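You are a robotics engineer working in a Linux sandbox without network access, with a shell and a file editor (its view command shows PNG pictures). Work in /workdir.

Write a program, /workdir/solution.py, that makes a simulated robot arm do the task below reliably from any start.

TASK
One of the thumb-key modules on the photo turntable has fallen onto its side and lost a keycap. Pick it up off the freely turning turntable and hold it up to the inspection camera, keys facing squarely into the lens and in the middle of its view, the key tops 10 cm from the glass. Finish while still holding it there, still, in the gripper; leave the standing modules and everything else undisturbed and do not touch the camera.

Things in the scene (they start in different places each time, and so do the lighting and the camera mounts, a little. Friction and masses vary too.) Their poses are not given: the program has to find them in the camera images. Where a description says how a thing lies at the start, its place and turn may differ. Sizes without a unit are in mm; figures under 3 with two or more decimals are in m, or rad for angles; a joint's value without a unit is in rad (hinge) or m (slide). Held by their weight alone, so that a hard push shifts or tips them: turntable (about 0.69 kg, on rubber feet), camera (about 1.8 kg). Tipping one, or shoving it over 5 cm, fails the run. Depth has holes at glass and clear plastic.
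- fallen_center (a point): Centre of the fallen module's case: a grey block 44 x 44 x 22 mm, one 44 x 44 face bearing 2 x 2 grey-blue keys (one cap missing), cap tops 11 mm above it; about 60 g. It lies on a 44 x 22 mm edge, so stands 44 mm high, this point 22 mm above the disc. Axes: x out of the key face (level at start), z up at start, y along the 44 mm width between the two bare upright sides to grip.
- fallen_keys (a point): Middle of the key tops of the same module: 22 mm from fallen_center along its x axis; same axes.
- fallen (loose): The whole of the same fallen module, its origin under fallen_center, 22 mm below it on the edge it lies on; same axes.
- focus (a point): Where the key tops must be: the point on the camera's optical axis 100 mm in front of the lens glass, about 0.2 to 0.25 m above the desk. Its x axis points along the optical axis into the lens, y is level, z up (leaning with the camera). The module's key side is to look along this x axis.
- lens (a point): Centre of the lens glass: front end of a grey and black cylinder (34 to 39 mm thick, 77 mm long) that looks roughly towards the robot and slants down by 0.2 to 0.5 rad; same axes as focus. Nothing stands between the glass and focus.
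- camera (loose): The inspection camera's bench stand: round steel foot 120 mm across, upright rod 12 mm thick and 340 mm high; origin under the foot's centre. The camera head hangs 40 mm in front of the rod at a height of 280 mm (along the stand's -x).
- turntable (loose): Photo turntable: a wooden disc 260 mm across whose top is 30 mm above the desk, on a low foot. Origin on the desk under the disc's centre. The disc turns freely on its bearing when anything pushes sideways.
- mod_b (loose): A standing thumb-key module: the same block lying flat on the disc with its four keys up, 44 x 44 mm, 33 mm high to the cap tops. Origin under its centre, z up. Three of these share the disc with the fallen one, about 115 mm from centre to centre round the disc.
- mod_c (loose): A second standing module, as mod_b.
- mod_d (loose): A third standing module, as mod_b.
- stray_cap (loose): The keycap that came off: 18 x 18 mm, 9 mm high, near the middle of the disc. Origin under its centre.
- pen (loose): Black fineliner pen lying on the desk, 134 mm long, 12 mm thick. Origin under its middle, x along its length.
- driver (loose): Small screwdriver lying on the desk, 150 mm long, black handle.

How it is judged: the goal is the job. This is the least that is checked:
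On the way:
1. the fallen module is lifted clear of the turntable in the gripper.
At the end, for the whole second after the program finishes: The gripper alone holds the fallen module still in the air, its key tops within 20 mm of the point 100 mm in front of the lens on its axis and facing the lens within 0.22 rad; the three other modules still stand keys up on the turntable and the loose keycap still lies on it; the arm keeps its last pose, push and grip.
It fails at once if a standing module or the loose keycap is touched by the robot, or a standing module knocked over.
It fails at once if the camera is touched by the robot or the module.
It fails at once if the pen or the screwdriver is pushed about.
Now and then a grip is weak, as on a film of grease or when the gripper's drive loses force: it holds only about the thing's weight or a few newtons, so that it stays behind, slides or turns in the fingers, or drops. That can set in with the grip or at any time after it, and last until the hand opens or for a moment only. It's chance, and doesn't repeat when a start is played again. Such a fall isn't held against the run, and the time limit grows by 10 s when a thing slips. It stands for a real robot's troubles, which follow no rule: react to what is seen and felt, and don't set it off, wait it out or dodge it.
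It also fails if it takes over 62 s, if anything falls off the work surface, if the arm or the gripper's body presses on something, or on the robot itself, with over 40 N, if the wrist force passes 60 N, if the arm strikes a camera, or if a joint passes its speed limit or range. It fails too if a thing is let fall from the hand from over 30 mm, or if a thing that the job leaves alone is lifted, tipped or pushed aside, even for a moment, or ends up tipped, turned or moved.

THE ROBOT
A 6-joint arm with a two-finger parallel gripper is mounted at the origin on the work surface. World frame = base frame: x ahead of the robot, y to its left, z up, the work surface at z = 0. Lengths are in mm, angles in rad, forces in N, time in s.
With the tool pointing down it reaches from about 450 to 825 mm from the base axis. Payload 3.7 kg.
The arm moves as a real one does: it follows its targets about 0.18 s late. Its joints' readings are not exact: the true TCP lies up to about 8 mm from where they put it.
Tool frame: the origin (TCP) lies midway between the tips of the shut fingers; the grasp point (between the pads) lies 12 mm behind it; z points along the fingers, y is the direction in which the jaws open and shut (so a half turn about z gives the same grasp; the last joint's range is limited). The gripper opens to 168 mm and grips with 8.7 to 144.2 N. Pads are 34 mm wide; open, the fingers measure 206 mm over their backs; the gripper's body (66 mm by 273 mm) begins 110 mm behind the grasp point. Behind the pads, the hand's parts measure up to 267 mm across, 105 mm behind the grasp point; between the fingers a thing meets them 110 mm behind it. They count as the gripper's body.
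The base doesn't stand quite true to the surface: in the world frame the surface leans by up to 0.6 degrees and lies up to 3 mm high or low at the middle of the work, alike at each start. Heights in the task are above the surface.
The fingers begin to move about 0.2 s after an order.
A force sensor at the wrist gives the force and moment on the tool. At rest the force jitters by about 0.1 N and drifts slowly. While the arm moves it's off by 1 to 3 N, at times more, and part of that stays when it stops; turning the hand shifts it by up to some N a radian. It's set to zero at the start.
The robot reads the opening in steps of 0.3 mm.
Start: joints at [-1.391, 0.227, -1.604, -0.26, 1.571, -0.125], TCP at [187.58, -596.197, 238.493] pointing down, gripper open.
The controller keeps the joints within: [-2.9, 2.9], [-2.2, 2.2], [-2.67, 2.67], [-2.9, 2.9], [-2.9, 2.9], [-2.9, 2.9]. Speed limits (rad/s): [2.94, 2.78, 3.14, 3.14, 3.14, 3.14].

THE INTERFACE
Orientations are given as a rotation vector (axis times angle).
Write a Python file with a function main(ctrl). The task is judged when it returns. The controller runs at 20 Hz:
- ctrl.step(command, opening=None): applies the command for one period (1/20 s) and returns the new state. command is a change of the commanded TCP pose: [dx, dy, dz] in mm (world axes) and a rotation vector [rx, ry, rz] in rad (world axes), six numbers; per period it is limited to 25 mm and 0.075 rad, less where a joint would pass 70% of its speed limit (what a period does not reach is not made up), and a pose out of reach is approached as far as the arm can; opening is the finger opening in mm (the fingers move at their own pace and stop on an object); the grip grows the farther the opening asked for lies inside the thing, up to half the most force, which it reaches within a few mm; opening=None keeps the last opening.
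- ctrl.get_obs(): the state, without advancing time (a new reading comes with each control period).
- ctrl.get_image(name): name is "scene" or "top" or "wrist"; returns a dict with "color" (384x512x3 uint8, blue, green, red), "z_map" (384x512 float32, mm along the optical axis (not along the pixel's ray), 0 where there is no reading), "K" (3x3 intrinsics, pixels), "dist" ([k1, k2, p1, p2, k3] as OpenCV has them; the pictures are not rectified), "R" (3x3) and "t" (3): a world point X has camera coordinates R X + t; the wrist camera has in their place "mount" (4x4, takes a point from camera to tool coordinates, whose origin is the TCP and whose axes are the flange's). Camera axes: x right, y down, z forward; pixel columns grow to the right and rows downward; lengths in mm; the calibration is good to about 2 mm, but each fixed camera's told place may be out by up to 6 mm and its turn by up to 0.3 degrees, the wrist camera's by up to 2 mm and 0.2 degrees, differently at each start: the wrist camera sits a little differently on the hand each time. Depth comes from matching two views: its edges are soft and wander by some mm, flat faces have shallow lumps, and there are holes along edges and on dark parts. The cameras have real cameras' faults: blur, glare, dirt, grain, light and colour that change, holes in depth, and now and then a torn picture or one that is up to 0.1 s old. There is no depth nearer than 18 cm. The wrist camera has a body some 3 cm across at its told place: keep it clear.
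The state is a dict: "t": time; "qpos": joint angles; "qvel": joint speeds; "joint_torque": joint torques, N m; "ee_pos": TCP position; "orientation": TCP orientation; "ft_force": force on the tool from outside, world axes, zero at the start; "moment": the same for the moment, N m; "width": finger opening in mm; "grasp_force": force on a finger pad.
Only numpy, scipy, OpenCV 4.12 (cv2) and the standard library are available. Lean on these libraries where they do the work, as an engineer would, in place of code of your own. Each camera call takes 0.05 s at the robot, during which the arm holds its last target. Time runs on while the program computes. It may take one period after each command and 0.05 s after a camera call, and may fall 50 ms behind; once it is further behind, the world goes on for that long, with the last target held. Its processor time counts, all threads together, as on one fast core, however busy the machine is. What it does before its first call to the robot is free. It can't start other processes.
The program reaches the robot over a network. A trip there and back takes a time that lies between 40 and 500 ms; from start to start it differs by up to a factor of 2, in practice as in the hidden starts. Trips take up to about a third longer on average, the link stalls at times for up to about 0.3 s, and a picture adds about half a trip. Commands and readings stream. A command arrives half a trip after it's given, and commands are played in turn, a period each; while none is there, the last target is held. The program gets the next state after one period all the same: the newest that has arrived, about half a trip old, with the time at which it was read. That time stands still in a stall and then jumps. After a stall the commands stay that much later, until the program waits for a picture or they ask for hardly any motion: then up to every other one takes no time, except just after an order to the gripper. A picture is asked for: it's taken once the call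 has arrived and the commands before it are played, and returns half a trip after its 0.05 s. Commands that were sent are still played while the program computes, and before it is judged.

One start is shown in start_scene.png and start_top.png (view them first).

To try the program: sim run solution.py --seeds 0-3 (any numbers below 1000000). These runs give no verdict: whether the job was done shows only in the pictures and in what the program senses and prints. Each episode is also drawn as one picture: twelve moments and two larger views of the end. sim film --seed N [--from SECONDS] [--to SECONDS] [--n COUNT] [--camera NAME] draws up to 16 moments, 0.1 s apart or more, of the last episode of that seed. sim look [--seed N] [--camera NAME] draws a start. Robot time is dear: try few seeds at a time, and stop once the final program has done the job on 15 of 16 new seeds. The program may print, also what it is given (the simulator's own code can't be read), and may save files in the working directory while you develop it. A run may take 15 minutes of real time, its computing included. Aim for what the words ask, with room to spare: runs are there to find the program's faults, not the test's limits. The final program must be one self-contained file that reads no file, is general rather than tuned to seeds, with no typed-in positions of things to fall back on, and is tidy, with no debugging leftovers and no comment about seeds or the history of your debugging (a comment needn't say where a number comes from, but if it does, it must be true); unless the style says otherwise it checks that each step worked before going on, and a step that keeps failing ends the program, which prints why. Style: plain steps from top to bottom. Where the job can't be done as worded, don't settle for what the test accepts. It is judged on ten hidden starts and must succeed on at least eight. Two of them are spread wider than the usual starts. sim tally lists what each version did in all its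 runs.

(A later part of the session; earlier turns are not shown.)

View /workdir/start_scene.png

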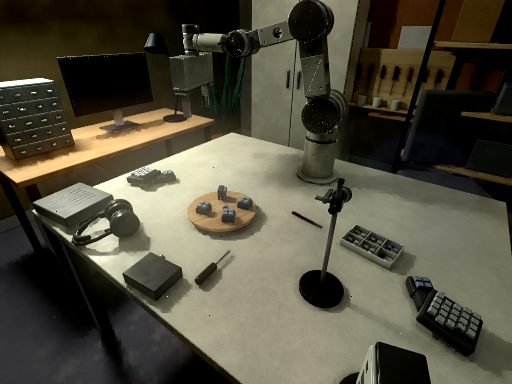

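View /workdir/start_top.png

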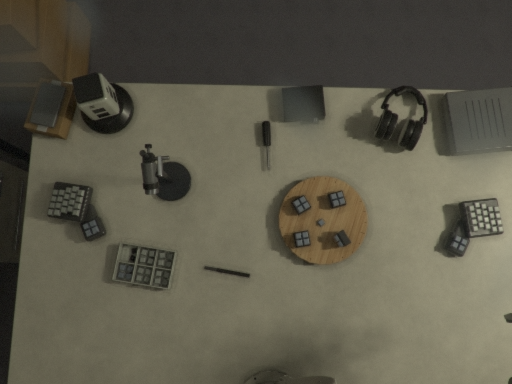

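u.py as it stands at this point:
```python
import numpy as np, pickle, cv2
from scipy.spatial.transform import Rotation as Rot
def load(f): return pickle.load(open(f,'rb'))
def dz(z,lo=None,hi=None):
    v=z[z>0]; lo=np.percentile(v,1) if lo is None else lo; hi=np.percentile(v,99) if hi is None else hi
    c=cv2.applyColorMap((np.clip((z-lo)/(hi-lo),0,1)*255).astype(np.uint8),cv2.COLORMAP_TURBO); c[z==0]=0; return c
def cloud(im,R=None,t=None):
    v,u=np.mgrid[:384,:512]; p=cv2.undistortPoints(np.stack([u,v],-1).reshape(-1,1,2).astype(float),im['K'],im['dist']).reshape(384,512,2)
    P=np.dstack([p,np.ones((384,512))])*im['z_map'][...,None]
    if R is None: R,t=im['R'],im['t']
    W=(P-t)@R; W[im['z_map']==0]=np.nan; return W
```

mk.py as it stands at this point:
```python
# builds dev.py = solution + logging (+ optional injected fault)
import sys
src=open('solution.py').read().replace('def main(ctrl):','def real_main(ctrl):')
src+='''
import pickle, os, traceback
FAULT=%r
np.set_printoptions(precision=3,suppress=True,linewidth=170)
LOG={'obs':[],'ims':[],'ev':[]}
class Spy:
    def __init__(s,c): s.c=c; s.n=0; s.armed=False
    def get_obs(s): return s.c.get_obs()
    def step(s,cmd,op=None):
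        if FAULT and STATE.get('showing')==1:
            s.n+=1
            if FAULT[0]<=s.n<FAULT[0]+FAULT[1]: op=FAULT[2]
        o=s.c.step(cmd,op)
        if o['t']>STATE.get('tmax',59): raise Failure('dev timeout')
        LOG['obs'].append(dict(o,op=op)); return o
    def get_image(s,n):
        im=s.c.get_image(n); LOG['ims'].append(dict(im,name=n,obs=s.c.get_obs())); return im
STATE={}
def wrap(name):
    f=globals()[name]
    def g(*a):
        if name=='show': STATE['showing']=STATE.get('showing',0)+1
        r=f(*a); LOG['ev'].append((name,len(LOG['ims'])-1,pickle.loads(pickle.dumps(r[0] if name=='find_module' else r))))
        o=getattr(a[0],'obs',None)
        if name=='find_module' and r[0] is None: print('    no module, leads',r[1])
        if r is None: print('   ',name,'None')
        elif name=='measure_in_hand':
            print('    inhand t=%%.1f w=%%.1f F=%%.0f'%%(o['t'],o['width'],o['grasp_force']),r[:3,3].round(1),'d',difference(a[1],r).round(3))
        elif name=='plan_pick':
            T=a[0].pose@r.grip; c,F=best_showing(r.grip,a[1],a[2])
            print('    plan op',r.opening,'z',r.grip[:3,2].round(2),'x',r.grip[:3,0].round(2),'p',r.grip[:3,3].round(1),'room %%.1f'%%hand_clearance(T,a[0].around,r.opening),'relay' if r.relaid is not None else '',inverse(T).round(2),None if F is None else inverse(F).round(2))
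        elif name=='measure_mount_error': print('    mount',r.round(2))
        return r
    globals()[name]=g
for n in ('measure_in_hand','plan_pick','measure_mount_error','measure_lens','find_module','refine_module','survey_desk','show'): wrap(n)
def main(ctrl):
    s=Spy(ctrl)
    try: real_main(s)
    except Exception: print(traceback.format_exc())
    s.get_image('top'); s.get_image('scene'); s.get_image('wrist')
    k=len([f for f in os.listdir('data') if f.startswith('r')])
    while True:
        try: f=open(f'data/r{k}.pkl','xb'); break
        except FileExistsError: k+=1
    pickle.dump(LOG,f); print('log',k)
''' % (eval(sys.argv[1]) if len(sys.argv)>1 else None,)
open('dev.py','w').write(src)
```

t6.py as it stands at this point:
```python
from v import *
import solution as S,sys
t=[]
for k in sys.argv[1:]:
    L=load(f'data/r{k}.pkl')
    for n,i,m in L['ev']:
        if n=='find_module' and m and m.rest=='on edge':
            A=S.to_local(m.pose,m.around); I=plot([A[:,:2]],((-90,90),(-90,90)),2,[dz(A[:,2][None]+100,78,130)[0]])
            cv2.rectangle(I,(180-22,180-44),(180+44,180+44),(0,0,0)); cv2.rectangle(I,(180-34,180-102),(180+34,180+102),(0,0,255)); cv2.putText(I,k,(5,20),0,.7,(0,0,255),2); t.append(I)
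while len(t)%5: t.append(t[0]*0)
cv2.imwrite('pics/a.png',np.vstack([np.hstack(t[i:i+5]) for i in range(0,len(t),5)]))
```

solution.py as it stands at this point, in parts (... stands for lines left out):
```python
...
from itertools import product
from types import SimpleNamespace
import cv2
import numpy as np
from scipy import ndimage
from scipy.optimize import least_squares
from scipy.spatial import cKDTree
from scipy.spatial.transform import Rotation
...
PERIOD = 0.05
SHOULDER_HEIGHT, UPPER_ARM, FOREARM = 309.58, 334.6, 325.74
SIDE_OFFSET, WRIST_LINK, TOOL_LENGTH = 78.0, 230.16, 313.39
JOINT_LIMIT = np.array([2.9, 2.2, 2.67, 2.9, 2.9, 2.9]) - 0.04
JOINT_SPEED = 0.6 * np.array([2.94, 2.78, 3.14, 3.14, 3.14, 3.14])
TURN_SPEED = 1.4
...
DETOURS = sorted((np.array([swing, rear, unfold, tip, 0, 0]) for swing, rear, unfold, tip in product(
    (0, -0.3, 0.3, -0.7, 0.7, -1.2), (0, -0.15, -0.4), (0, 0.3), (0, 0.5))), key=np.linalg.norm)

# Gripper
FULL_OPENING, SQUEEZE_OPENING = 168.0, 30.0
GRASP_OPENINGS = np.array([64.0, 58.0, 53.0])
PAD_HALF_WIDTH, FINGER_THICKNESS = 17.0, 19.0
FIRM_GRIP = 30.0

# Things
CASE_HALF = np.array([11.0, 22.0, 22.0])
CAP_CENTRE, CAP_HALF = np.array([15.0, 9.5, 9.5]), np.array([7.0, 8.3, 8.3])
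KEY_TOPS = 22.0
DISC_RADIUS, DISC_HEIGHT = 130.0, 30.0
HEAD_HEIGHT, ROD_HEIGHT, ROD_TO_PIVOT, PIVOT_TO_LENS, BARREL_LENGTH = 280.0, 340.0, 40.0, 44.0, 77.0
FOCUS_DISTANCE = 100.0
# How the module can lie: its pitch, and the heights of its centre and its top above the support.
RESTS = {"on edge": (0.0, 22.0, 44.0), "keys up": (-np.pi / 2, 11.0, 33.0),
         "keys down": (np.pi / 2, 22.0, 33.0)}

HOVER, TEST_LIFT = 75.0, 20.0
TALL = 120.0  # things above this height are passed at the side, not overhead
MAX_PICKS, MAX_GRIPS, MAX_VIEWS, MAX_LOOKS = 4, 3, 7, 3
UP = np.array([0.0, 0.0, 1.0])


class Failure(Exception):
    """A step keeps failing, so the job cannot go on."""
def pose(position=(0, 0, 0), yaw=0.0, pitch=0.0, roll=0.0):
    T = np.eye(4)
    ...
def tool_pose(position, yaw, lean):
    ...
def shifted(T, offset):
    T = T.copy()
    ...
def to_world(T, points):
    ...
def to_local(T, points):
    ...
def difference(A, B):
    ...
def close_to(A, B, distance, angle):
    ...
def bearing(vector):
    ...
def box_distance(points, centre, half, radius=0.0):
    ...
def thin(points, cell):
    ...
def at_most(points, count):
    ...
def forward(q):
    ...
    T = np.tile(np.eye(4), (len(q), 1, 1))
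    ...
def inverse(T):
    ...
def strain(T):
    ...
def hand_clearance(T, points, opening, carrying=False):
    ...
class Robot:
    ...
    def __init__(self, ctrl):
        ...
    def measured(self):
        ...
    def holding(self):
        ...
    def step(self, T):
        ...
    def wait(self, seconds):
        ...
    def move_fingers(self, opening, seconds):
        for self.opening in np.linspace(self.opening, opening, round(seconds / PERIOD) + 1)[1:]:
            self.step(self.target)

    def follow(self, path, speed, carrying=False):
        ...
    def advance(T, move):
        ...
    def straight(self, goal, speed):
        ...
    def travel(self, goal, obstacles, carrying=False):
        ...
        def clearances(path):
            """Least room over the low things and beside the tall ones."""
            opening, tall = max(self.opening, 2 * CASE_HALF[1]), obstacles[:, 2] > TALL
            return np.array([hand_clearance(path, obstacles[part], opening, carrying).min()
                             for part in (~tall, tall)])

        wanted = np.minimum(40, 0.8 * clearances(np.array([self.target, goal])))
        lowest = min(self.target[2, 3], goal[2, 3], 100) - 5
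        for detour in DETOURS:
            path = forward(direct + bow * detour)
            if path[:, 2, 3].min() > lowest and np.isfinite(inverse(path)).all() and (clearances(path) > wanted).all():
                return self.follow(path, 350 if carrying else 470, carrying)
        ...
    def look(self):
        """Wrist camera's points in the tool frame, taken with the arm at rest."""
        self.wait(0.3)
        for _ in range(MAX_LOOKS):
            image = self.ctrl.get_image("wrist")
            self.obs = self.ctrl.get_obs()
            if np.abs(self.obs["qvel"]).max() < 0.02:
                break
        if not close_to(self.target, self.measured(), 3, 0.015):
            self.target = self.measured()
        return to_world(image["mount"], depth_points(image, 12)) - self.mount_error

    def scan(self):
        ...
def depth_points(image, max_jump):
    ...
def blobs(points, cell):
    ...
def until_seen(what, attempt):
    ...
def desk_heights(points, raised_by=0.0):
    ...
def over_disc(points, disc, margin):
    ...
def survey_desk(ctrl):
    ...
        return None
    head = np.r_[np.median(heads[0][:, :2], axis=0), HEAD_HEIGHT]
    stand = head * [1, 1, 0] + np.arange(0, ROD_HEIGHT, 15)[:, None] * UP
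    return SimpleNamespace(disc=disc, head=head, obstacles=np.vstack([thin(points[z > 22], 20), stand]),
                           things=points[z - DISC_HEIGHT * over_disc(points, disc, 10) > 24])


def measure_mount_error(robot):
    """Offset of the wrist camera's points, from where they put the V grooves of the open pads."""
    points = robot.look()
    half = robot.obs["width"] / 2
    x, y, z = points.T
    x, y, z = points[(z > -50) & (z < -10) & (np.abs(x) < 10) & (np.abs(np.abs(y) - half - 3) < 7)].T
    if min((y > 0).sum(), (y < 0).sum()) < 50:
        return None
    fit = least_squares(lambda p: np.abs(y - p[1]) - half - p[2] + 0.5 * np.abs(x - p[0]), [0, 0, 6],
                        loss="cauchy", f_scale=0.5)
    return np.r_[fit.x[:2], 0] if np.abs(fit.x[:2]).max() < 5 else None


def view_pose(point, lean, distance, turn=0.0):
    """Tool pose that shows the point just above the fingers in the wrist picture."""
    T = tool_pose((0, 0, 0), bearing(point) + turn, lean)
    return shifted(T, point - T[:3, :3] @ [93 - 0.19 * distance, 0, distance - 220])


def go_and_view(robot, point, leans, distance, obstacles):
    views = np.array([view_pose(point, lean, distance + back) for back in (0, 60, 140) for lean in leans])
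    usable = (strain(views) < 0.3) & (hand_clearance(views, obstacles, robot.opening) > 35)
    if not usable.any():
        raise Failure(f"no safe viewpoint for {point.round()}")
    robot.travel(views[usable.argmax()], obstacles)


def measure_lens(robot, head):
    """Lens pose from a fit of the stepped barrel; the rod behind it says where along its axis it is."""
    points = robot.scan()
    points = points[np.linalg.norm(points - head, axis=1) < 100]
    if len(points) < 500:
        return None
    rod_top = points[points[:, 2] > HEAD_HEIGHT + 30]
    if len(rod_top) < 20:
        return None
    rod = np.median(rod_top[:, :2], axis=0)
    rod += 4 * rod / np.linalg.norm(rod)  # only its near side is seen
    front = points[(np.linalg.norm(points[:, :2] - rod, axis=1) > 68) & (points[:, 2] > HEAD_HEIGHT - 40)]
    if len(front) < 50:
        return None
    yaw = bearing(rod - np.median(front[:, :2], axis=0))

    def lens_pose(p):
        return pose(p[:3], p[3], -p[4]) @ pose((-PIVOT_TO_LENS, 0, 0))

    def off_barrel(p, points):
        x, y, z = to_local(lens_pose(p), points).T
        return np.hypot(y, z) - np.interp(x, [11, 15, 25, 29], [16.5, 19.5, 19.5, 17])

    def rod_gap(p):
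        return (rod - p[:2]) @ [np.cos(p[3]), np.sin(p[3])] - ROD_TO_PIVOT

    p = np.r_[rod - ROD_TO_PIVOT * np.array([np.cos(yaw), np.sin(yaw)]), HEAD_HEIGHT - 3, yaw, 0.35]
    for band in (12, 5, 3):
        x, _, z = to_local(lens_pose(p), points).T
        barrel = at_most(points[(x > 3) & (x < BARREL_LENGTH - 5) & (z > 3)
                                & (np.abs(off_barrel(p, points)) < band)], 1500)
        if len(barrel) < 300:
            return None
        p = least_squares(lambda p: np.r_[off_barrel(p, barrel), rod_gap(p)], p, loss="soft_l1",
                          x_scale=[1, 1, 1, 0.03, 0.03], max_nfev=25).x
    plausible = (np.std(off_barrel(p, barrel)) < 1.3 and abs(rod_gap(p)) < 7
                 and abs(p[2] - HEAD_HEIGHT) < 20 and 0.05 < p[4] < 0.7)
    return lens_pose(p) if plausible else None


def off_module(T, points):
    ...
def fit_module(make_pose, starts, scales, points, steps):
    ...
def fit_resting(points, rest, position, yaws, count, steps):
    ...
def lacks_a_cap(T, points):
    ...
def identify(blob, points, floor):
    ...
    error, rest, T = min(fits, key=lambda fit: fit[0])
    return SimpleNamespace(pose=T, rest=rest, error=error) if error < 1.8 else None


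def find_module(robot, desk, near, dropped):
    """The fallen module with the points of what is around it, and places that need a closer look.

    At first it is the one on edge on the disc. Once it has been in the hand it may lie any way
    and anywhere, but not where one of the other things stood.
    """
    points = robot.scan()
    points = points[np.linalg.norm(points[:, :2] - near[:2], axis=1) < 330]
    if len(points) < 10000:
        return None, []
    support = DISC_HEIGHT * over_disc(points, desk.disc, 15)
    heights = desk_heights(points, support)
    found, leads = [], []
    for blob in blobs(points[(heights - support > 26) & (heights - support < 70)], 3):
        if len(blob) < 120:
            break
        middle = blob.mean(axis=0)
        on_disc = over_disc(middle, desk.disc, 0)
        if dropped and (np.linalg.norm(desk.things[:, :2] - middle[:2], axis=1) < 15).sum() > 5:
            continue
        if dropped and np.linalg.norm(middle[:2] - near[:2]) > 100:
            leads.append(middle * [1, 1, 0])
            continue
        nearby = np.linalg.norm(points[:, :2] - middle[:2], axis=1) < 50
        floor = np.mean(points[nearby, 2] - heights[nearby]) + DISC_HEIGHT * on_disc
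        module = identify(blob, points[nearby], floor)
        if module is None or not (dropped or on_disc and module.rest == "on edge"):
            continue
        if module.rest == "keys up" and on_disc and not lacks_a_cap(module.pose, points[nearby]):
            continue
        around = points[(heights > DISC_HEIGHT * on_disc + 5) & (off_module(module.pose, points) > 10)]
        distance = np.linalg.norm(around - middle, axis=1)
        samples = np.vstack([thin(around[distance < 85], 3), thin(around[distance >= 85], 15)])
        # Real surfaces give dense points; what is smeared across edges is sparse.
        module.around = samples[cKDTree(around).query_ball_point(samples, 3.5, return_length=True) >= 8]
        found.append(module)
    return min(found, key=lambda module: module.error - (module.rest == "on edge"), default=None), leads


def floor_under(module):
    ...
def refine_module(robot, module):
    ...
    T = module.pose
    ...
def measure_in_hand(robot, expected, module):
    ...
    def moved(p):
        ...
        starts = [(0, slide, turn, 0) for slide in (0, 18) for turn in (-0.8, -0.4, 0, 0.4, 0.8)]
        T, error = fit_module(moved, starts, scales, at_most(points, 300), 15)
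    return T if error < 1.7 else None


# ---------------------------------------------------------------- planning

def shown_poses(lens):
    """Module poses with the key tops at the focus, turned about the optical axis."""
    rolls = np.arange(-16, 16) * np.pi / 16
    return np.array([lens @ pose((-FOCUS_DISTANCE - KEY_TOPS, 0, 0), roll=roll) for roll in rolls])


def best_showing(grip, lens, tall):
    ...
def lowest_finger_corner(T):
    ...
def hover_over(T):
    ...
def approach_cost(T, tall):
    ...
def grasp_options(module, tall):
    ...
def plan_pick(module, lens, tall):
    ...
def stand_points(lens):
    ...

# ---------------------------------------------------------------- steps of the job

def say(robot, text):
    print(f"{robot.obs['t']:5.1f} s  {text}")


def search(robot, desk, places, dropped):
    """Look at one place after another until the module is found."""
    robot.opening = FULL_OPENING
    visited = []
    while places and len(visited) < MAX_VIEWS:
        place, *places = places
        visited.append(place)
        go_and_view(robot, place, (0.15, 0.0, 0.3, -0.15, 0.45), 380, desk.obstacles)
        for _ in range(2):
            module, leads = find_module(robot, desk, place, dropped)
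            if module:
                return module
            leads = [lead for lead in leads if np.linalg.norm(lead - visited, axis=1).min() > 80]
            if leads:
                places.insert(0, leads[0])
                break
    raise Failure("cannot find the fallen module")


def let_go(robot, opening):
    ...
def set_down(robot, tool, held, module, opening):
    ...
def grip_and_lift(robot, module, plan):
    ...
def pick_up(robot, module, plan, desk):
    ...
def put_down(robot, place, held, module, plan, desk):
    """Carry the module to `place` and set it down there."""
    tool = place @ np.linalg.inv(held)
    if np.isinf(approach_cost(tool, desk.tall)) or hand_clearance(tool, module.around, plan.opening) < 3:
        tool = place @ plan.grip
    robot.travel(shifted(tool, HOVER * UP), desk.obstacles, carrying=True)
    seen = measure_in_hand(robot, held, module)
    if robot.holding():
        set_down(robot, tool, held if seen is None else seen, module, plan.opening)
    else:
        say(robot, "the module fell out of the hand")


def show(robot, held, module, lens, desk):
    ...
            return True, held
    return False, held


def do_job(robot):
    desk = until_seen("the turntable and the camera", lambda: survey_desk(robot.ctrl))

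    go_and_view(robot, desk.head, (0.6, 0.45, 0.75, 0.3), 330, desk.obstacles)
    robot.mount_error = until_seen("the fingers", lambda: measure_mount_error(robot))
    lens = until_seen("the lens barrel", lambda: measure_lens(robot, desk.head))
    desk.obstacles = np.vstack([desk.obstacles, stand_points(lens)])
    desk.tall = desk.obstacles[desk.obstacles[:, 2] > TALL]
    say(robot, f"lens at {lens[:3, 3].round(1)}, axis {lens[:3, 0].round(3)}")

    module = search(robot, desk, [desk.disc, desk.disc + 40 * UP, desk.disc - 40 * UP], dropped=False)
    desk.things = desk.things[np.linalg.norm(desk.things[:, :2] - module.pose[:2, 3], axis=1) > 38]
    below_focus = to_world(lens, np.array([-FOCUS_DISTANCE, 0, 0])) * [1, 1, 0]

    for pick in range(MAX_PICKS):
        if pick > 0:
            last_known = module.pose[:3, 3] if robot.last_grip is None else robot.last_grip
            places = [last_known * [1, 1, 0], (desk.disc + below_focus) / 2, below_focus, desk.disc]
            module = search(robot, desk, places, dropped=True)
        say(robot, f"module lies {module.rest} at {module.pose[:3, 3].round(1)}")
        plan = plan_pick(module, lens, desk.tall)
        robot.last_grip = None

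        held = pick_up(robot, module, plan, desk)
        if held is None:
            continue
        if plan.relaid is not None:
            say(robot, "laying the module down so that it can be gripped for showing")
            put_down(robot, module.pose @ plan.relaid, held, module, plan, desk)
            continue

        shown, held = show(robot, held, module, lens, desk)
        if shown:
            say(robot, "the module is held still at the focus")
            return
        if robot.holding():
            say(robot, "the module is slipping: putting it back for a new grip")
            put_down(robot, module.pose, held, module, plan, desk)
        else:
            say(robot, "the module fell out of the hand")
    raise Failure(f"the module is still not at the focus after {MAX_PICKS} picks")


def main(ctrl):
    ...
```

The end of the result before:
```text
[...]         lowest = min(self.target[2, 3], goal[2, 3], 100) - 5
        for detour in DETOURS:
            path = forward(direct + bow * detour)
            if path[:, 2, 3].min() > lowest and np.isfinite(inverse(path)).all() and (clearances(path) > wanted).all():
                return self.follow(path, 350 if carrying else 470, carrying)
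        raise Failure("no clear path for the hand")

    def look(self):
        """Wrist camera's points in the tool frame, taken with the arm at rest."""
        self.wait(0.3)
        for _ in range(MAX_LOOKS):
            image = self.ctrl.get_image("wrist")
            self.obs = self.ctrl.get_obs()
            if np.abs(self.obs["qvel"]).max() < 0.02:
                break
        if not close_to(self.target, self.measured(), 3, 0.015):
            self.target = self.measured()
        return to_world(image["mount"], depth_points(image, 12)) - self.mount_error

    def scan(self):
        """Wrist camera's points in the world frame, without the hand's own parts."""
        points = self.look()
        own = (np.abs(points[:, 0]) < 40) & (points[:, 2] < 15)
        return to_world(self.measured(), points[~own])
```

```bash
cd /workdir; python3 - <<'E'
s=open('solution.py').read()
def rep(a,b):
    global s
    assert s.count(a)==1,(s.count(a),a); s=s.replace(a,b)
rep("""        for self.opening in np.linspace(self.opening, opening, round(seconds / PERIOD) + 1)[1:]:
""","""        for width in np.linspace(self.opening, opening, round(seconds / PERIOD) + 1)[1:]:
            self.opening = width
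""")
rep("""< 0.02:
                break
        if not close_to(self.target, self.measured(), 3, 0.015):
            self.target = self.measured()
""","""< 0.02:
                if not close_to(self.target, self.measured(), 3, 0.015):
                    self.target = self.measured()  # the controller cut a command short
                break
""")
rep("""            if path[:, 2, 3].min() > lowest and np.isfinite(inverse(path)).all() and (clearances(path) > wanted).all():
""","""            in_range = path[:, 2, 3].min() > lowest and np.isfinite(inverse(path)).all()
            if in_range and (clearances(path) > wanted).all():
""")
rep("""    go_and_view(robot, desk.head, (0.6, 0.45, 0.75, 0.3), 330, desk.obstacles)
    robot.mount_error = until_seen("the fingers", lambda: measure_mount_error(robot))
    lens = until_seen("the lens barrel", lambda: measure_lens(robot, desk.head))
""","""    go_and_view(robot, desk.head, LENS_VIEWS[0], 330, desk.obstacles)
    robot.mount_error = until_seen("the fingers", lambda: measure_mount_error(robot))
    lens = find_lens(robot, desk)
""")
rep("def search(robot, desk",'''def find_lens(robot, desk):
    """Measure the lens from the first viewpoint that gives a plausible fit."""
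    for leans in LENS_VIEWS:
        view = choose_view(desk.head, leans, 330, desk.obstacles)
        if not close_to(robot.target, view, 1, 0.01):
            robot.travel(view, desk.obstacles)
        for _ in range(2):
            lens = measure_lens(robot, desk.head)
            if lens is not None:
                return lens
    raise Failure("cannot make out the lens barrel")


def search(robot, desk''')
i=s.index("def view_pose"); j=s.index("def measure_lens")
s=s[:i]+s[j:]
rep("def shown_poses(lens):",'''def view_pose(point, lean, distance):
    """Tool pose that shows the point just above the fingers in the wrist picture."""
    T = tool_pose((0, 0, 0), bearing(point), lean)
    return shifted(T, point - T[:3, :3] @ (WRIST_CAMERA + distance * np.array([-0.19, 0, 1])))


def choose_view(point, leans, distance, obstacles):
    """The first view of the point that is within easy reach and clear of everything."""
    views = np.array([view_pose(point, lean, distance + back) for back in (0, 60, 140) for lean in leans])
    usable = (strain(views) < 0.3) & (hand_clearance(views, obstacles, FULL_OPENING) > 35)
    if not usable.any():
        raise Failure(f"no safe viewpoint for {point.round()}")
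    return views[usable.argmax()]


def shown_poses(lens):''')
rep("go_and_view(robot, desk.head, LENS_VIEWS[0], 330, desk.obstacles)","robot.travel(choose_view(desk.head, LENS_VIEWS[0], 330, desk.obstacles), desk.obstacles)")
rep("go_and_view(robot, place, (0.15, 0.0, 0.3, -0.15, 0.45), 380, desk.obstacles)","robot.travel(choose_view(place, DESK_VIEW, 380, desk.obstacles), desk.obstacles)")
rep("FIRM_GRIP = 30.0\n","FIRM_GRIP = 30.0\nWRIST_CAMERA = np.array([93.0, 0.0, -220.0])\n")
rep("HOVER, TEST_LIFT = 75.0, 20.0\n","""# Leans of the hand for taking pictures, in order of preference.
LENS_VIEWS = [(0.6, 0.45, 0.75, 0.3), (0.35, 0.2, 0.5), (0.8, 0.7, 0.55)]
DESK_VIEW = (0.15, 0.0, 0.3, -0.15, 0.45)

HOVER, TEST_LIFT = 75.0, 20.0
""")
rep("""    At first it is the one on edge on the disc. Once it has been in the hand it may lie any way
    and anywhere, but not where one of the other things stood.""","""    At first it is the one on edge on the disc. Once `dropped` it may lie any way and anywhere,
    but not where one of the other things stood.""")
rep('''    """Carry the module to `place` and set it down there."""
''','''    """Carry the module to `place` and set it down there, unless it falls on the way."""
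''')
# plain, numbered steps in the job itself
rep('''    desk = until_seen("the turntable''','''    # 1. Survey the desk from above.
    desk = until_seen("the turntable''')
rep("    robot.travel(choose_view(desk.head, LENS_VIEWS[0]","    # 2. Measure the lens with the wrist camera, after checking that camera against the fingers.\n    robot.travel(choose_view(desk.head, LENS_VIEWS[0]")
rep("    module = search(robot, desk, [desk.disc,","    # 3. Find the fallen module.\n    module = search(robot, desk, [desk.disc,")
rep("        plan = plan_pick(module, lens, desk.tall)\n        robot.last_grip = None\n\n","\n        # 4. Pick it up with a grasp that can also be shown to the lens.\n        plan = plan_pick(module, lens, desk.tall)\n        robot.last_grip = None\n")
rep("        shown, held = show(","        # 5. Hold it at the focus; if it slips or falls, find it and pick it up again.\n        shown, held = show(")
open('solution.py','w').write(s)
E
awk 'length>120' solution.py; python3 -m pyflakes solution.py 2>&1 | head -3
cat > acc.py <<'E'
from u import *
import solution as S, sys
from scipy.optimize import least_squares
def TT(o):
    T=S.pose(o['ee_pos']); T[:3,:3]=Rot.from_rotvec(o['orientation']).as_matrix(); return T
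for k in sys.argv[1:]:
    L=load(f'data/r{k}.pkl'); ev={n:r for n,i,r in L['ev'] if r is not None}; im=L['ims'][-1]; lens=ev['measure_lens']
    P=S.to_local(lens,S.to_world(TT(im['obs']),S.to_world(im['mount'],S.depth_points(im,12))-ev['measure_mount_error']))
    P=P[(P[:,0]>-15)&(P[:,0]<70)&(np.hypot(P[:,1],P[:,2])<27)&(P[:,2]>3)]
    if len(P)<150: print(k,'barrel not in view'); continue
    f=lambda p:np.hypot(P[:,1]-p[1],P[:,2]-p[2])-np.interp(P[:,0]-p[0],[11,15,25,29],[16.5,19.5,19.5,17])
    print(k,len(P),'offset',least_squares(f,[0,0,0],loss='soft_l1').x.round(1),'front edge',np.percentile(P[:,0],1).round(1))
E
python3 acc.py 0 1 2 3 4 5 7 8 9 10 11 12 14; python3 mk.py; sim run dev.py --seeds 100-103
```

```text
0 barrel not in view
1 barrel not in view
2 197 offset [ 0.   0.6 -6.7] front edge -0.5
3 barrel not in view
4 barrel not in view
5 barrel not in view
7 barrel not in view
8 312 offset [ 0.  -0.4 -4.1] front edge -0.8
9 370 offset [ 0.  -0.5 -4.1] front edge -1.3
10 631 offset [ 0.  -0.7 -1.5] front edge -1.2
11 2148 offset [ 0.8 -3.1  2.8] front edge 0.3
12 barrel not in view
14 955 offset [ 0.  -0.2 -2. ] front edge -0.1
seed 100: ran (23.06 s, 0.42 s of it while the program computed)
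  peaks (forces smoothed over 0.04 s; joint_speed as a share of its limit): {'wrist_N': 3.37, 'joint_speed': 0.53}
  printed:
        mount [-0.75  0.04  0.  ]
      5.4 s  lens at [646.5 205.5 257.2], axis [0.918 0.282 0.279]
      7.9 s  module lies on edge at [544.8 -62.3  46.9]
        plan op 64.0 z [ 0. -0. -1.] x [ 1. -0.  0.] p [ 0.  0. -8.] room 20.2  [-0.26  0.39 -2.15 -0.96  1.57 -1.4 ] [ 0.15 -0.05 -2.24 -0.91  1.61 -0.14]
        inhand t=15.0 w=43.6 F=72 [-0.7  0.  -8.3] d [-0.67   0.    -0.287  0.     0.002 -0.005]
        inhand t=16.7 w=43.6 F=72 [-0.5  0.  -8.3] d [ 0.144  0.     0.03  -0.     0.003  0.01 ]
        inhand t=19.5 w=43.6 F=72 [-0.4  0.  -8.2] d [ 0.121  0.     0.008  0.     0.005 -0.007]
     19.5 s  the module is held still at the focus
    log 17
seed 101: ran (30.52 s, 0.39 s of it while the program computed)
  peaks (forces smoothed over 0.04 s; joint_speed as a share of its limit): {'wrist_N': 3.54, 'joint_speed': 0.45}
  printed:
        mount [-1.56  0.37  0.  ]
      5.7 s  lens at [668.9 226.4 256.5], axis [0.886 0.384 0.26 ]
      8.0 s  module lies on edge at [672.6 -32.1  42.8]
        plan op 64.0 z [ 0. -0. -1.] x [ 1. -0. -0.] p [ 0.  0. -8.] room 13.3  [-0.16  0.66 -1.68 -0.77  1.57  0.76] [ 0.14  0.03 -2.13 -0.85  1.64 -0.26]
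        inhand t=14.4 w=43.9 F=18 [-1.   0.  -5.8] d [-1.003  0.     2.219  0.     0.003 -0.015]
     14.4 s  poor grip: 43.9 mm, 18.3 N
        inhand t=21.3 w=43.6 F=72 [ 0.4  0.  -8.3] d [ 0.38   0.    -0.25  -0.    -0.001 -0.005]
        inhand t=23.1 w=43.6 F=72 [ 0.5  0.  -8.2] d [ 0.071  0.     0.067  0.    -0.006  0.006]
        inhand t=26.7 w=43.6 F=72 [ 0.4  0.  -8.3] d [-0.028  0.    -0.094  0.     0.001 -0.001]
     26.7 s  the module is held still at the focus
    log 18
seed 102: ran (19.58 s, 0.42 s of it while the program computed)
  peaks (forces smoothed over 0.04 s; joint_speed as a share of its limit): {'wrist_N': 3.22, 'joint_speed': 0.31}
  printed:
        mount [ 0.57 -0.11  0.  ]
      4.7 s  lens at [576.2 211.4 252.8], axis [0.918 0.196 0.344]
      6.7 s  module lies on edge at [435.1 -90.8  44.1]
        plan op 64.0 z [-0.15 -0.   -0.99] x [ 0.99  0.   -0.15] p [-1.2  0.  -7.9] room 28.5  [-0.42  0.17 -2.33 -0.79  1.62  0.33] [ 0.23 -0.2  -2.34 -0.76  1.57  0.02]
        inhand t=12.4 w=43.6 F=72 [ 0.4  0.  -7.8] d [ 0.422  0.     0.226 -0.    -0.    -0.005]
        inhand t=13.9 w=43.6 F=72 [ 0.5  0.  -7.8] d [ 0.063  0.    -0.03  -0.    -0.001 -0.001]
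        inhand t=16.8 w=43.6 F=72 [ 0.4  0.  -7.8] d [-0.127  0.    -0.023 -0.     0.     0.001]
     16.8 s  the module is held still at the focus
    log 15
seed 103: ran (20.66 s, 0.42 s of it while the program computed)
  peaks (forces smoothed over 0.04 s; joint_speed as a share of its limit): {'wrist_N': 2.61, 'joint_speed': 0.28}
  printed:
        mount [-1.2   1.14  0.  ]
      4.9 s  lens at [631.4 196.4 252.6], axis [ 0.927 -0.085  0.365]
      7.3 s  module lies on edge at [ 504.7 -163.7   45.7]
        plan op 64.0 z [ 0. -0. -1.] x [1. 0. 0.] p [ 0.  0. -8.] room 32.6  [-0.46  0.35 -2.21 -0.99  1.57 -0.51] [ 0.32  0.02 -2.33 -1.13  1.42  0.39]
        inhand t=13.0 w=43.6 F=72 [ 0.7  0.  -8.6] d [ 0.749  0.    -0.639  0.    -0.     0.001]
        inhand t=14.4 w=43.6 F=72 [ 0.8  0.  -8.6] d [ 0.087  0.     0.017 -0.     0.003  0.003]
        inhand t=17.7 w=43.6 F=72 [ 0.9  0.  -8.6] d [ 0.019  0.    -0.025 -0.    -0.003 -0.009]
     17.7 s  the module is held still at the focus
    log 16
seed 100 drawn, picture: /workdir/pics/film_23_100.png
seed 101 drawn, picture: /workdir/pics/film_23_101.png
seed 102 drawn, picture: /workdir/pics/film_23_102.png
seed 103 drawn, picture: /workdir/pics/film_23_103.png
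4 run
```

```bash
cd /workdir; python3 chk.py 15 16 17 18; sim run solution.py --seeds 104-109
```

View /workdir/pics/b.png

```text
15 disc turn deg 0.0 corr 0.99 believed err [-0.1 -0.2  0.2] ang 0.001 end w,F 43.6 72
16 disc turn deg 0.0 corr 0.99 believed err [0.1 0.  0.1] ang 0.009 end w,F 43.6 72
17 disc turn deg 0.75 corr 0.97 believed err [ 0.1 -0.   0.2] ang 0.008 end w,F 43.6 72
18 disc turn deg 0.0 corr 0.96 believed err [-0.  -0.1  0.3] ang 0.002 end w,F 43.6 72
seed 104: ran (19.37 s, 0.34 s of it while the program computed)
  peaks (forces smoothed over 0.04 s; joint_speed as a share of its limit): {'wrist_N': 3.97, 'joint_speed': 0.5}
  printed:
      4.7 s  lens at [642.2 114.9 250.6], axis [0.831 0.344 0.438]
      7.1 s  module lies on edge at [ 524.5 -161.2   44.7]
     17.9 s  the module is held still at the focus
seed 105: ran (20.76 s, 0.37 s of it while the program computed)
  peaks (forces smoothed over 0.04 s; joint_speed as a share of its limit): {'wrist_N': 3.51, 'joint_speed': 0.4}
  printed:
      4.3 s  lens at [552.   93.6 255.8], axis [0.856 0.384 0.346]
      6.7 s  module lies on edge at [ 460.1 -213.3   45.5]
     19.3 s  the module is held still at the focus
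seed 106: ran (22.98 s, 0.26 s of it while the program computed)
  peaks (forces smoothed over 0.04 s; joint_speed as a share of its limit): {'wrist_N': 3.95, 'joint_speed': 0.59}
  printed:
      5.7 s  lens at [646.8 294.  256. ], axis [ 0.954 -0.011  0.298]
      8.4 s  module lies on edge at [ 500.1 -113.6   47.1]
     21.5 s  the module is held still at the focus
seed 107: ran (21.83 s, 0.27 s of it while the program computed)
  peaks (forces smoothed over 0.04 s; joint_speed as a share of its limit): {'wrist_N': 3.36, 'joint_speed': 0.46}
  printed:
      4.7 s  lens at [682.2 166.9 259.5], axis [0.943 0.247 0.222]
      7.0 s  module lies on edge at [ 675.  -116.3   44.3]
     20.4 s  the module is held still at the focus
seed 108: ran (27.06 s, 0.39 s of it while the program computed)
  peaks (forces smoothed over 0.04 s; joint_speed as a share of its limit): {'wrist_N': 2.64, 'joint_speed': 0.42}
  printed:
      5.1 s  lens at [623.6 255.3 249.3], axis [0.905 0.074 0.418]
      7.8 s  module lies on edge at [ 507.4 -229.4   44.9]
     13.8 s  poor grip: 43.9 mm, 1.3 N
     25.6 s  the module is held still at the focus
seed 109: ran (19.36 s, 0.33 s of it while the program computed)
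  peaks (forces smoothed over 0.04 s; joint_speed as a share of its limit): {'wrist_N': 3.36, 'joint_speed': 0.47}
  printed:
      4.7 s  lens at [694.1 214.  258.4], axis [0.963 0.091 0.254]
      6.5 s  module lies on edge at [658.7  18.7  44.3]
     17.9 s  the module is held still at the focus
seed 104 drawn, picture: /workdir/pics/film_29_104.png
seed 105 drawn, picture: /workdir/pics/film_29_105.png
seed 106 drawn, picture: /workdir/pics/film_29_106.png
seed 107 drawn, picture: /workdir/pics/film_29_107.png
seed 108 drawn, picture: /workdir/pics/film_29_108.png
seed 109 drawn, picture: /workdir/pics/film_29_109.png
6 run
```

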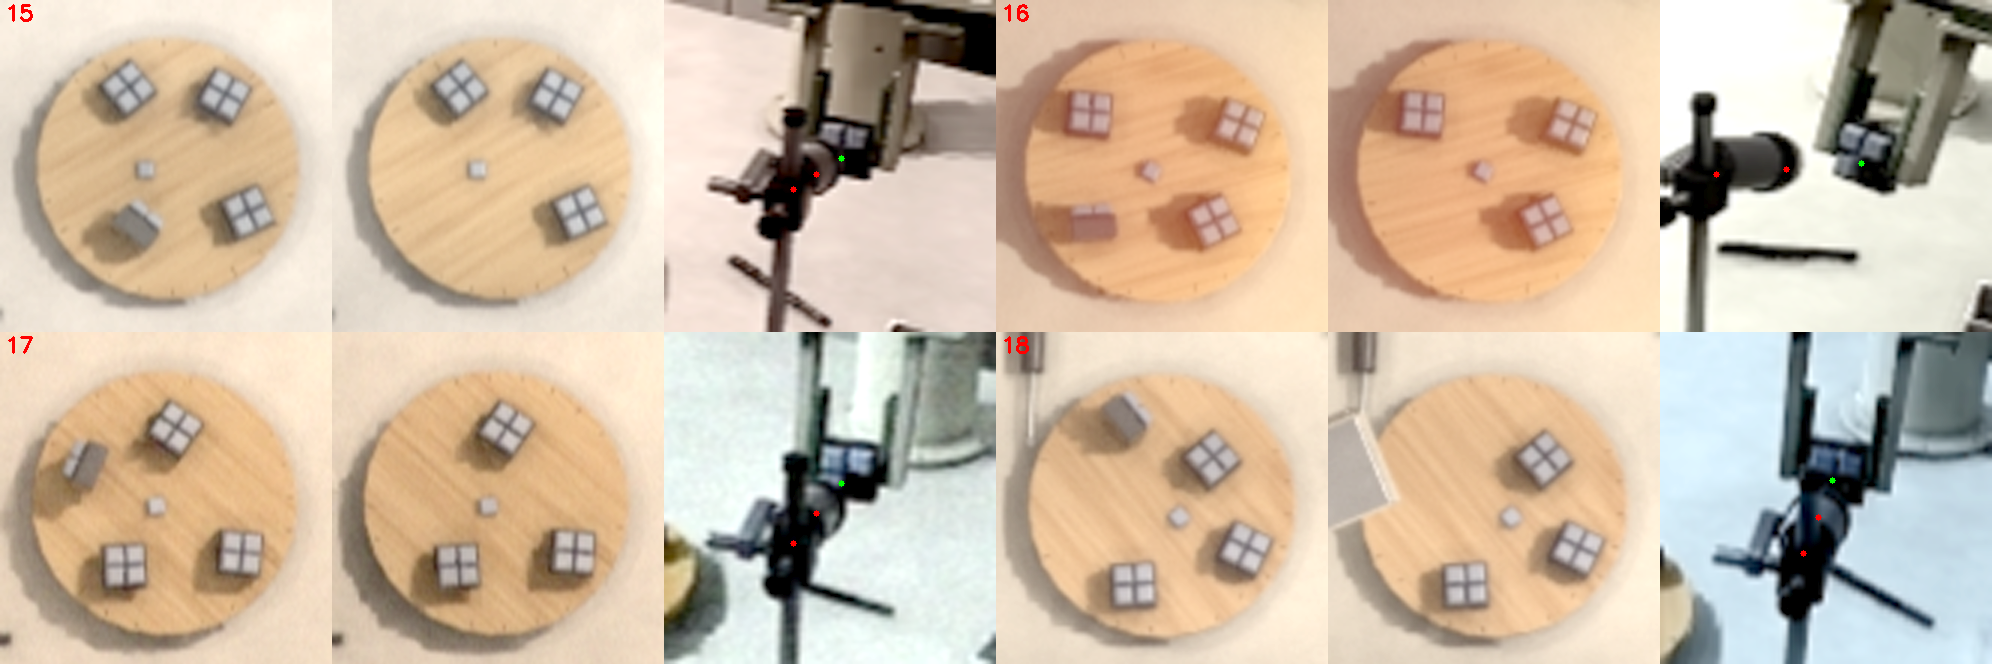

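```bash
cd /workdir; sim run solution.py --seeds 110-115; cat > ends.py <<'E'
import cv2,glob,subprocess,numpy as np
T=[]
for s in range(104,116):
    p=subprocess.run(f'sim look --seed {s} --camera top',shell=True,capture_output=True,text=True).stdout.split()[-1]
    a=cv2.resize(cv2.imread(p),(600,450)); f=cv2.imread(glob.glob(f'pics/film_*_{s}.png')[0])[-450:]
    t=np.hstack([a[110:370,120:480],f[110:370,720:1080],cv2.resize(f[:,130:470],(196,260))]); t=np.clip(t*1.25,0,255).astype(np.uint8)
    cv2.putText(t,str(s),(5,20),0,.7,(0,0,255),2); T.append(t)
cv2.imwrite('pics/a.png',np.vstack([np.hstack(T[i:i+2]) for i in range(0,12,2)]))
E
python3 ends.py; sim tally | tail -30
```

View /workdir/pics/a.png

```text
seed 110: ran (21.97 s, 0.31 s of it while the program computed)
  peaks (forces smoothed over 0.04 s; joint_speed as a share of its limit): {'wrist_N': 3.31, 'joint_speed': 0.37}
  printed:
      5.8 s  lens at [584.4 364.5 256.2], axis [0.851 0.439 0.288]
      8.8 s  module lies on edge at [547.1 -95.2  47.4]
     20.4 s  the module is held still at the focus
seed 111: ran (21.95 s, 0.33 s of it while the program computed)
  peaks (forces smoothed over 0.04 s; joint_speed as a share of its limit): {'wrist_N': 2.71, 'joint_speed': 0.44}
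  printed:
      4.8 s  lens at [578.5 246.8 248.9], axis [0.885 0.153 0.439]
      7.4 s  module lies on edge at [ 597.9 -325.3   45.2]
     20.5 s  the module is held still at the focus
seed 112: ran (22.97 s, 0.36 s of it while the program computed)
  peaks (forces smoothed over 0.04 s; joint_speed as a share of its limit): {'wrist_N': 3.48, 'joint_speed': 0.41}
  printed:
      5.6 s  lens at [633.1 287.1 252.8], axis [0.899 0.215 0.381]
      8.2 s  module lies on edge at [ 607.9 -152.7   46.5]
     21.4 s  the module is held still at the focus
seed 113: ran (31.69 s, 0.31 s of it while the program computed)
  peaks (forces smoothed over 0.04 s; joint_speed as a share of its limit): {'wrist_N': 4.12, 'joint_speed': 0.43}
  printed:
      4.9 s  lens at [568.8 288.1 250.5], axis [0.812 0.431 0.393]
      7.7 s  module lies on edge at [ 453.7 -281.9   46.2]
     16.7 s  the module did not come up firmly with the hand
     30.3 s  the module is held still at the focus
seed 114: ran (21.36 s, 0.36 s of it while the program computed)
  peaks (forces smoothed over 0.04 s; joint_speed as a share of its limit): {'wrist_N': 2.67, 'joint_speed': 0.47}
  printed:
      5.3 s  lens at [654.5 136.1 247.2], axis [0.822 0.321 0.47 ]
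      8.0 s  module lies on edge at [ 505.3 -168.3   43.9]
     19.8 s  the module is held still at the focus
seed 115: ran (20.14 s, 0.34 s of it while the program computed)
  peaks (forces smoothed over 0.04 s; joint_speed as a share of its limit): {'wrist_N': 2.93, 'joint_speed': 0.41}
  printed:
      4.9 s  lens at [512.  166.9 256.3], axis [0.872 0.408 0.27 ]
      7.6 s  module lies on edge at [ 377.6 -285.6   43. ]
     18.7 s  the module is held still at the focus
seed 110 drawn, picture: /workdir/pics/film_35_110.png
seed 111 drawn, picture: /workdir/pics/film_35_111.png
seed 112 drawn, picture: /workdir/pics/film_35_112.png
seed 113 drawn, picture: /workdir/pics/film_35_113.png
seed 114 drawn, picture: /workdir/pics/film_35_114.png
seed 115 drawn, picture: /workdir/pics/film_35_115.png
6 run
versions 1-1: 1 runs
version 2, explore.py: 1 runs, on seeds 0; peak wrist force 3 N, highest fall 0 mm, largest shift of a thing to be left alone 0 mm
version 3, dev.py: 2 runs, on seeds 0-1; peak wrist force 4 N, highest fall 0 mm, largest shift of a thing to be left alone 0 mm
version 4, dev.py: 4 runs, on seeds 4-7; peak wrist force 5 N, highest fall 0 mm, largest shift of a thing to be left alone 0 mm
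version 5, dev.py: 3 runs, on seeds 8-10; peak wrist force 6 N, highest fall 212 mm, largest shift of a thing to be left alone 0 mm
version 6, dev.py: 2 runs, on seeds 8-9; peak wrist force 6 N, highest fall 174 mm, largest shift of a thing to be left alone 0 mm
version 7, dev.py: 1 runs, on seeds 2; peak wrist force 7 N, highest fall 114 mm, largest shift of a thing to be left alone 0 mm
version 8, dev.py: 2 runs, on seeds 11-12; peak wrist force 4 N, highest fall 184 mm, largest shift of a thing to be left alone 0 mm
version 9, dev.py: 1 runs, on seeds 9; peak wrist force 4 N, highest fall 128 mm, largest shift of a thing to be left alone 0 mm
version 10, dev.py: 1 runs, on seeds 9; peak wrist force 4 N, highest fall 97 mm, largest shift of a thing to be left alone 0 mm
version 11, dev.py: 1 runs, on seeds 3; peak wrist force 3 N, highest fall 0 mm, largest shift of a thing to be left alone 0 mm
version 12, dev.py: 4 runs, on seeds 100-103; peak wrist force 4 N, highest fall 0 mm, largest shift of a thing to be left alone 0 mm
version 13, solution.py as it stands: 12 runs, on seeds 104-115; peak wrist force 4 N, highest fall 0 mm, largest shift of a thing to be left alone 0 mm
```

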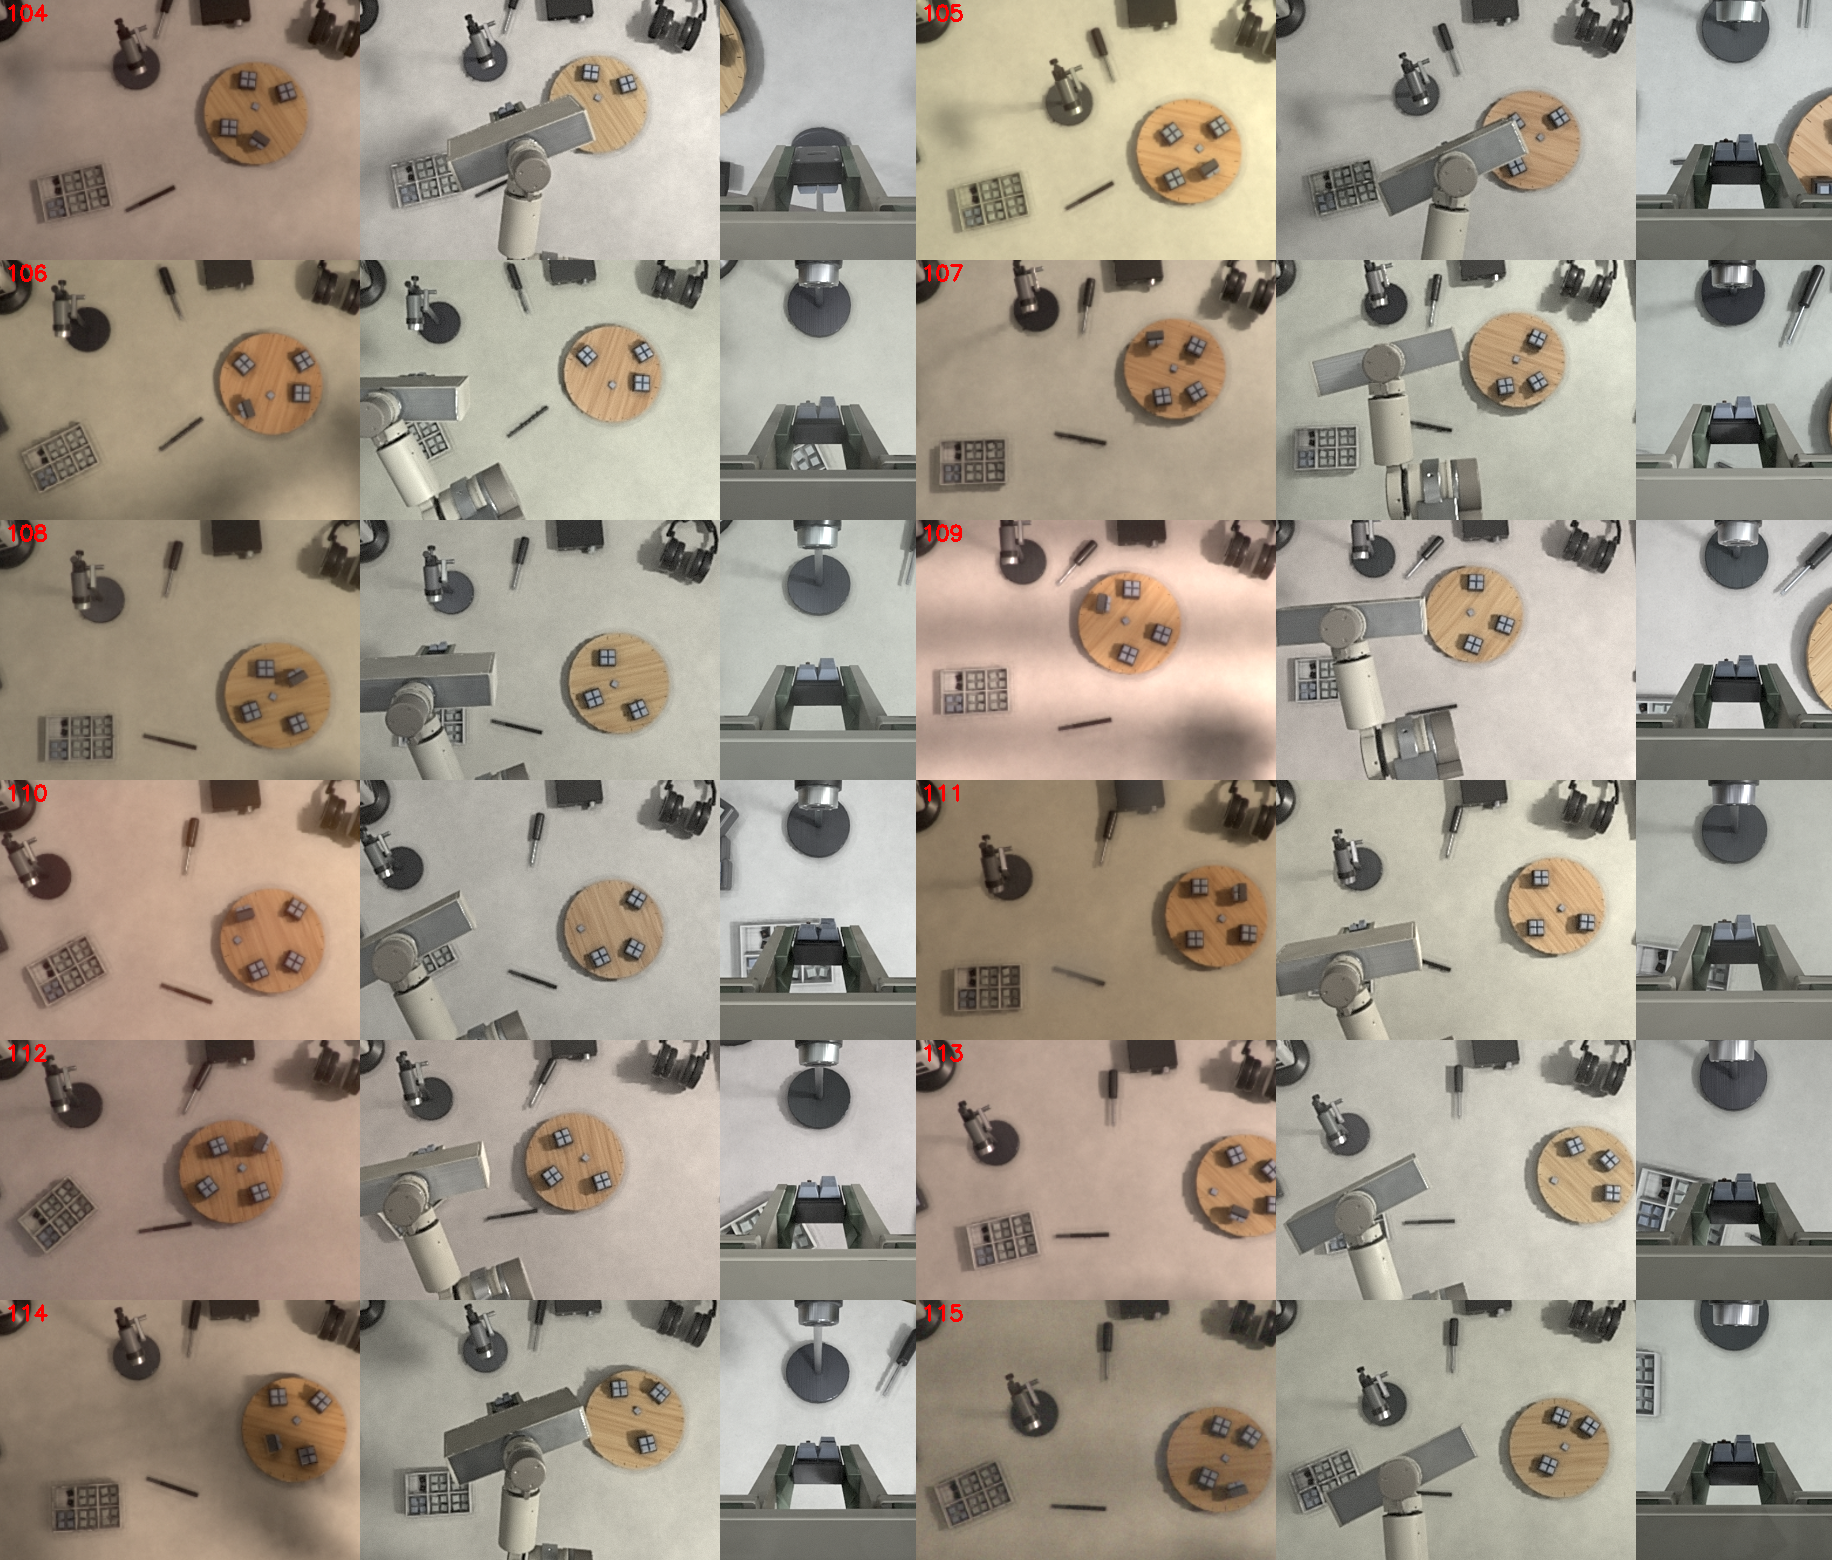

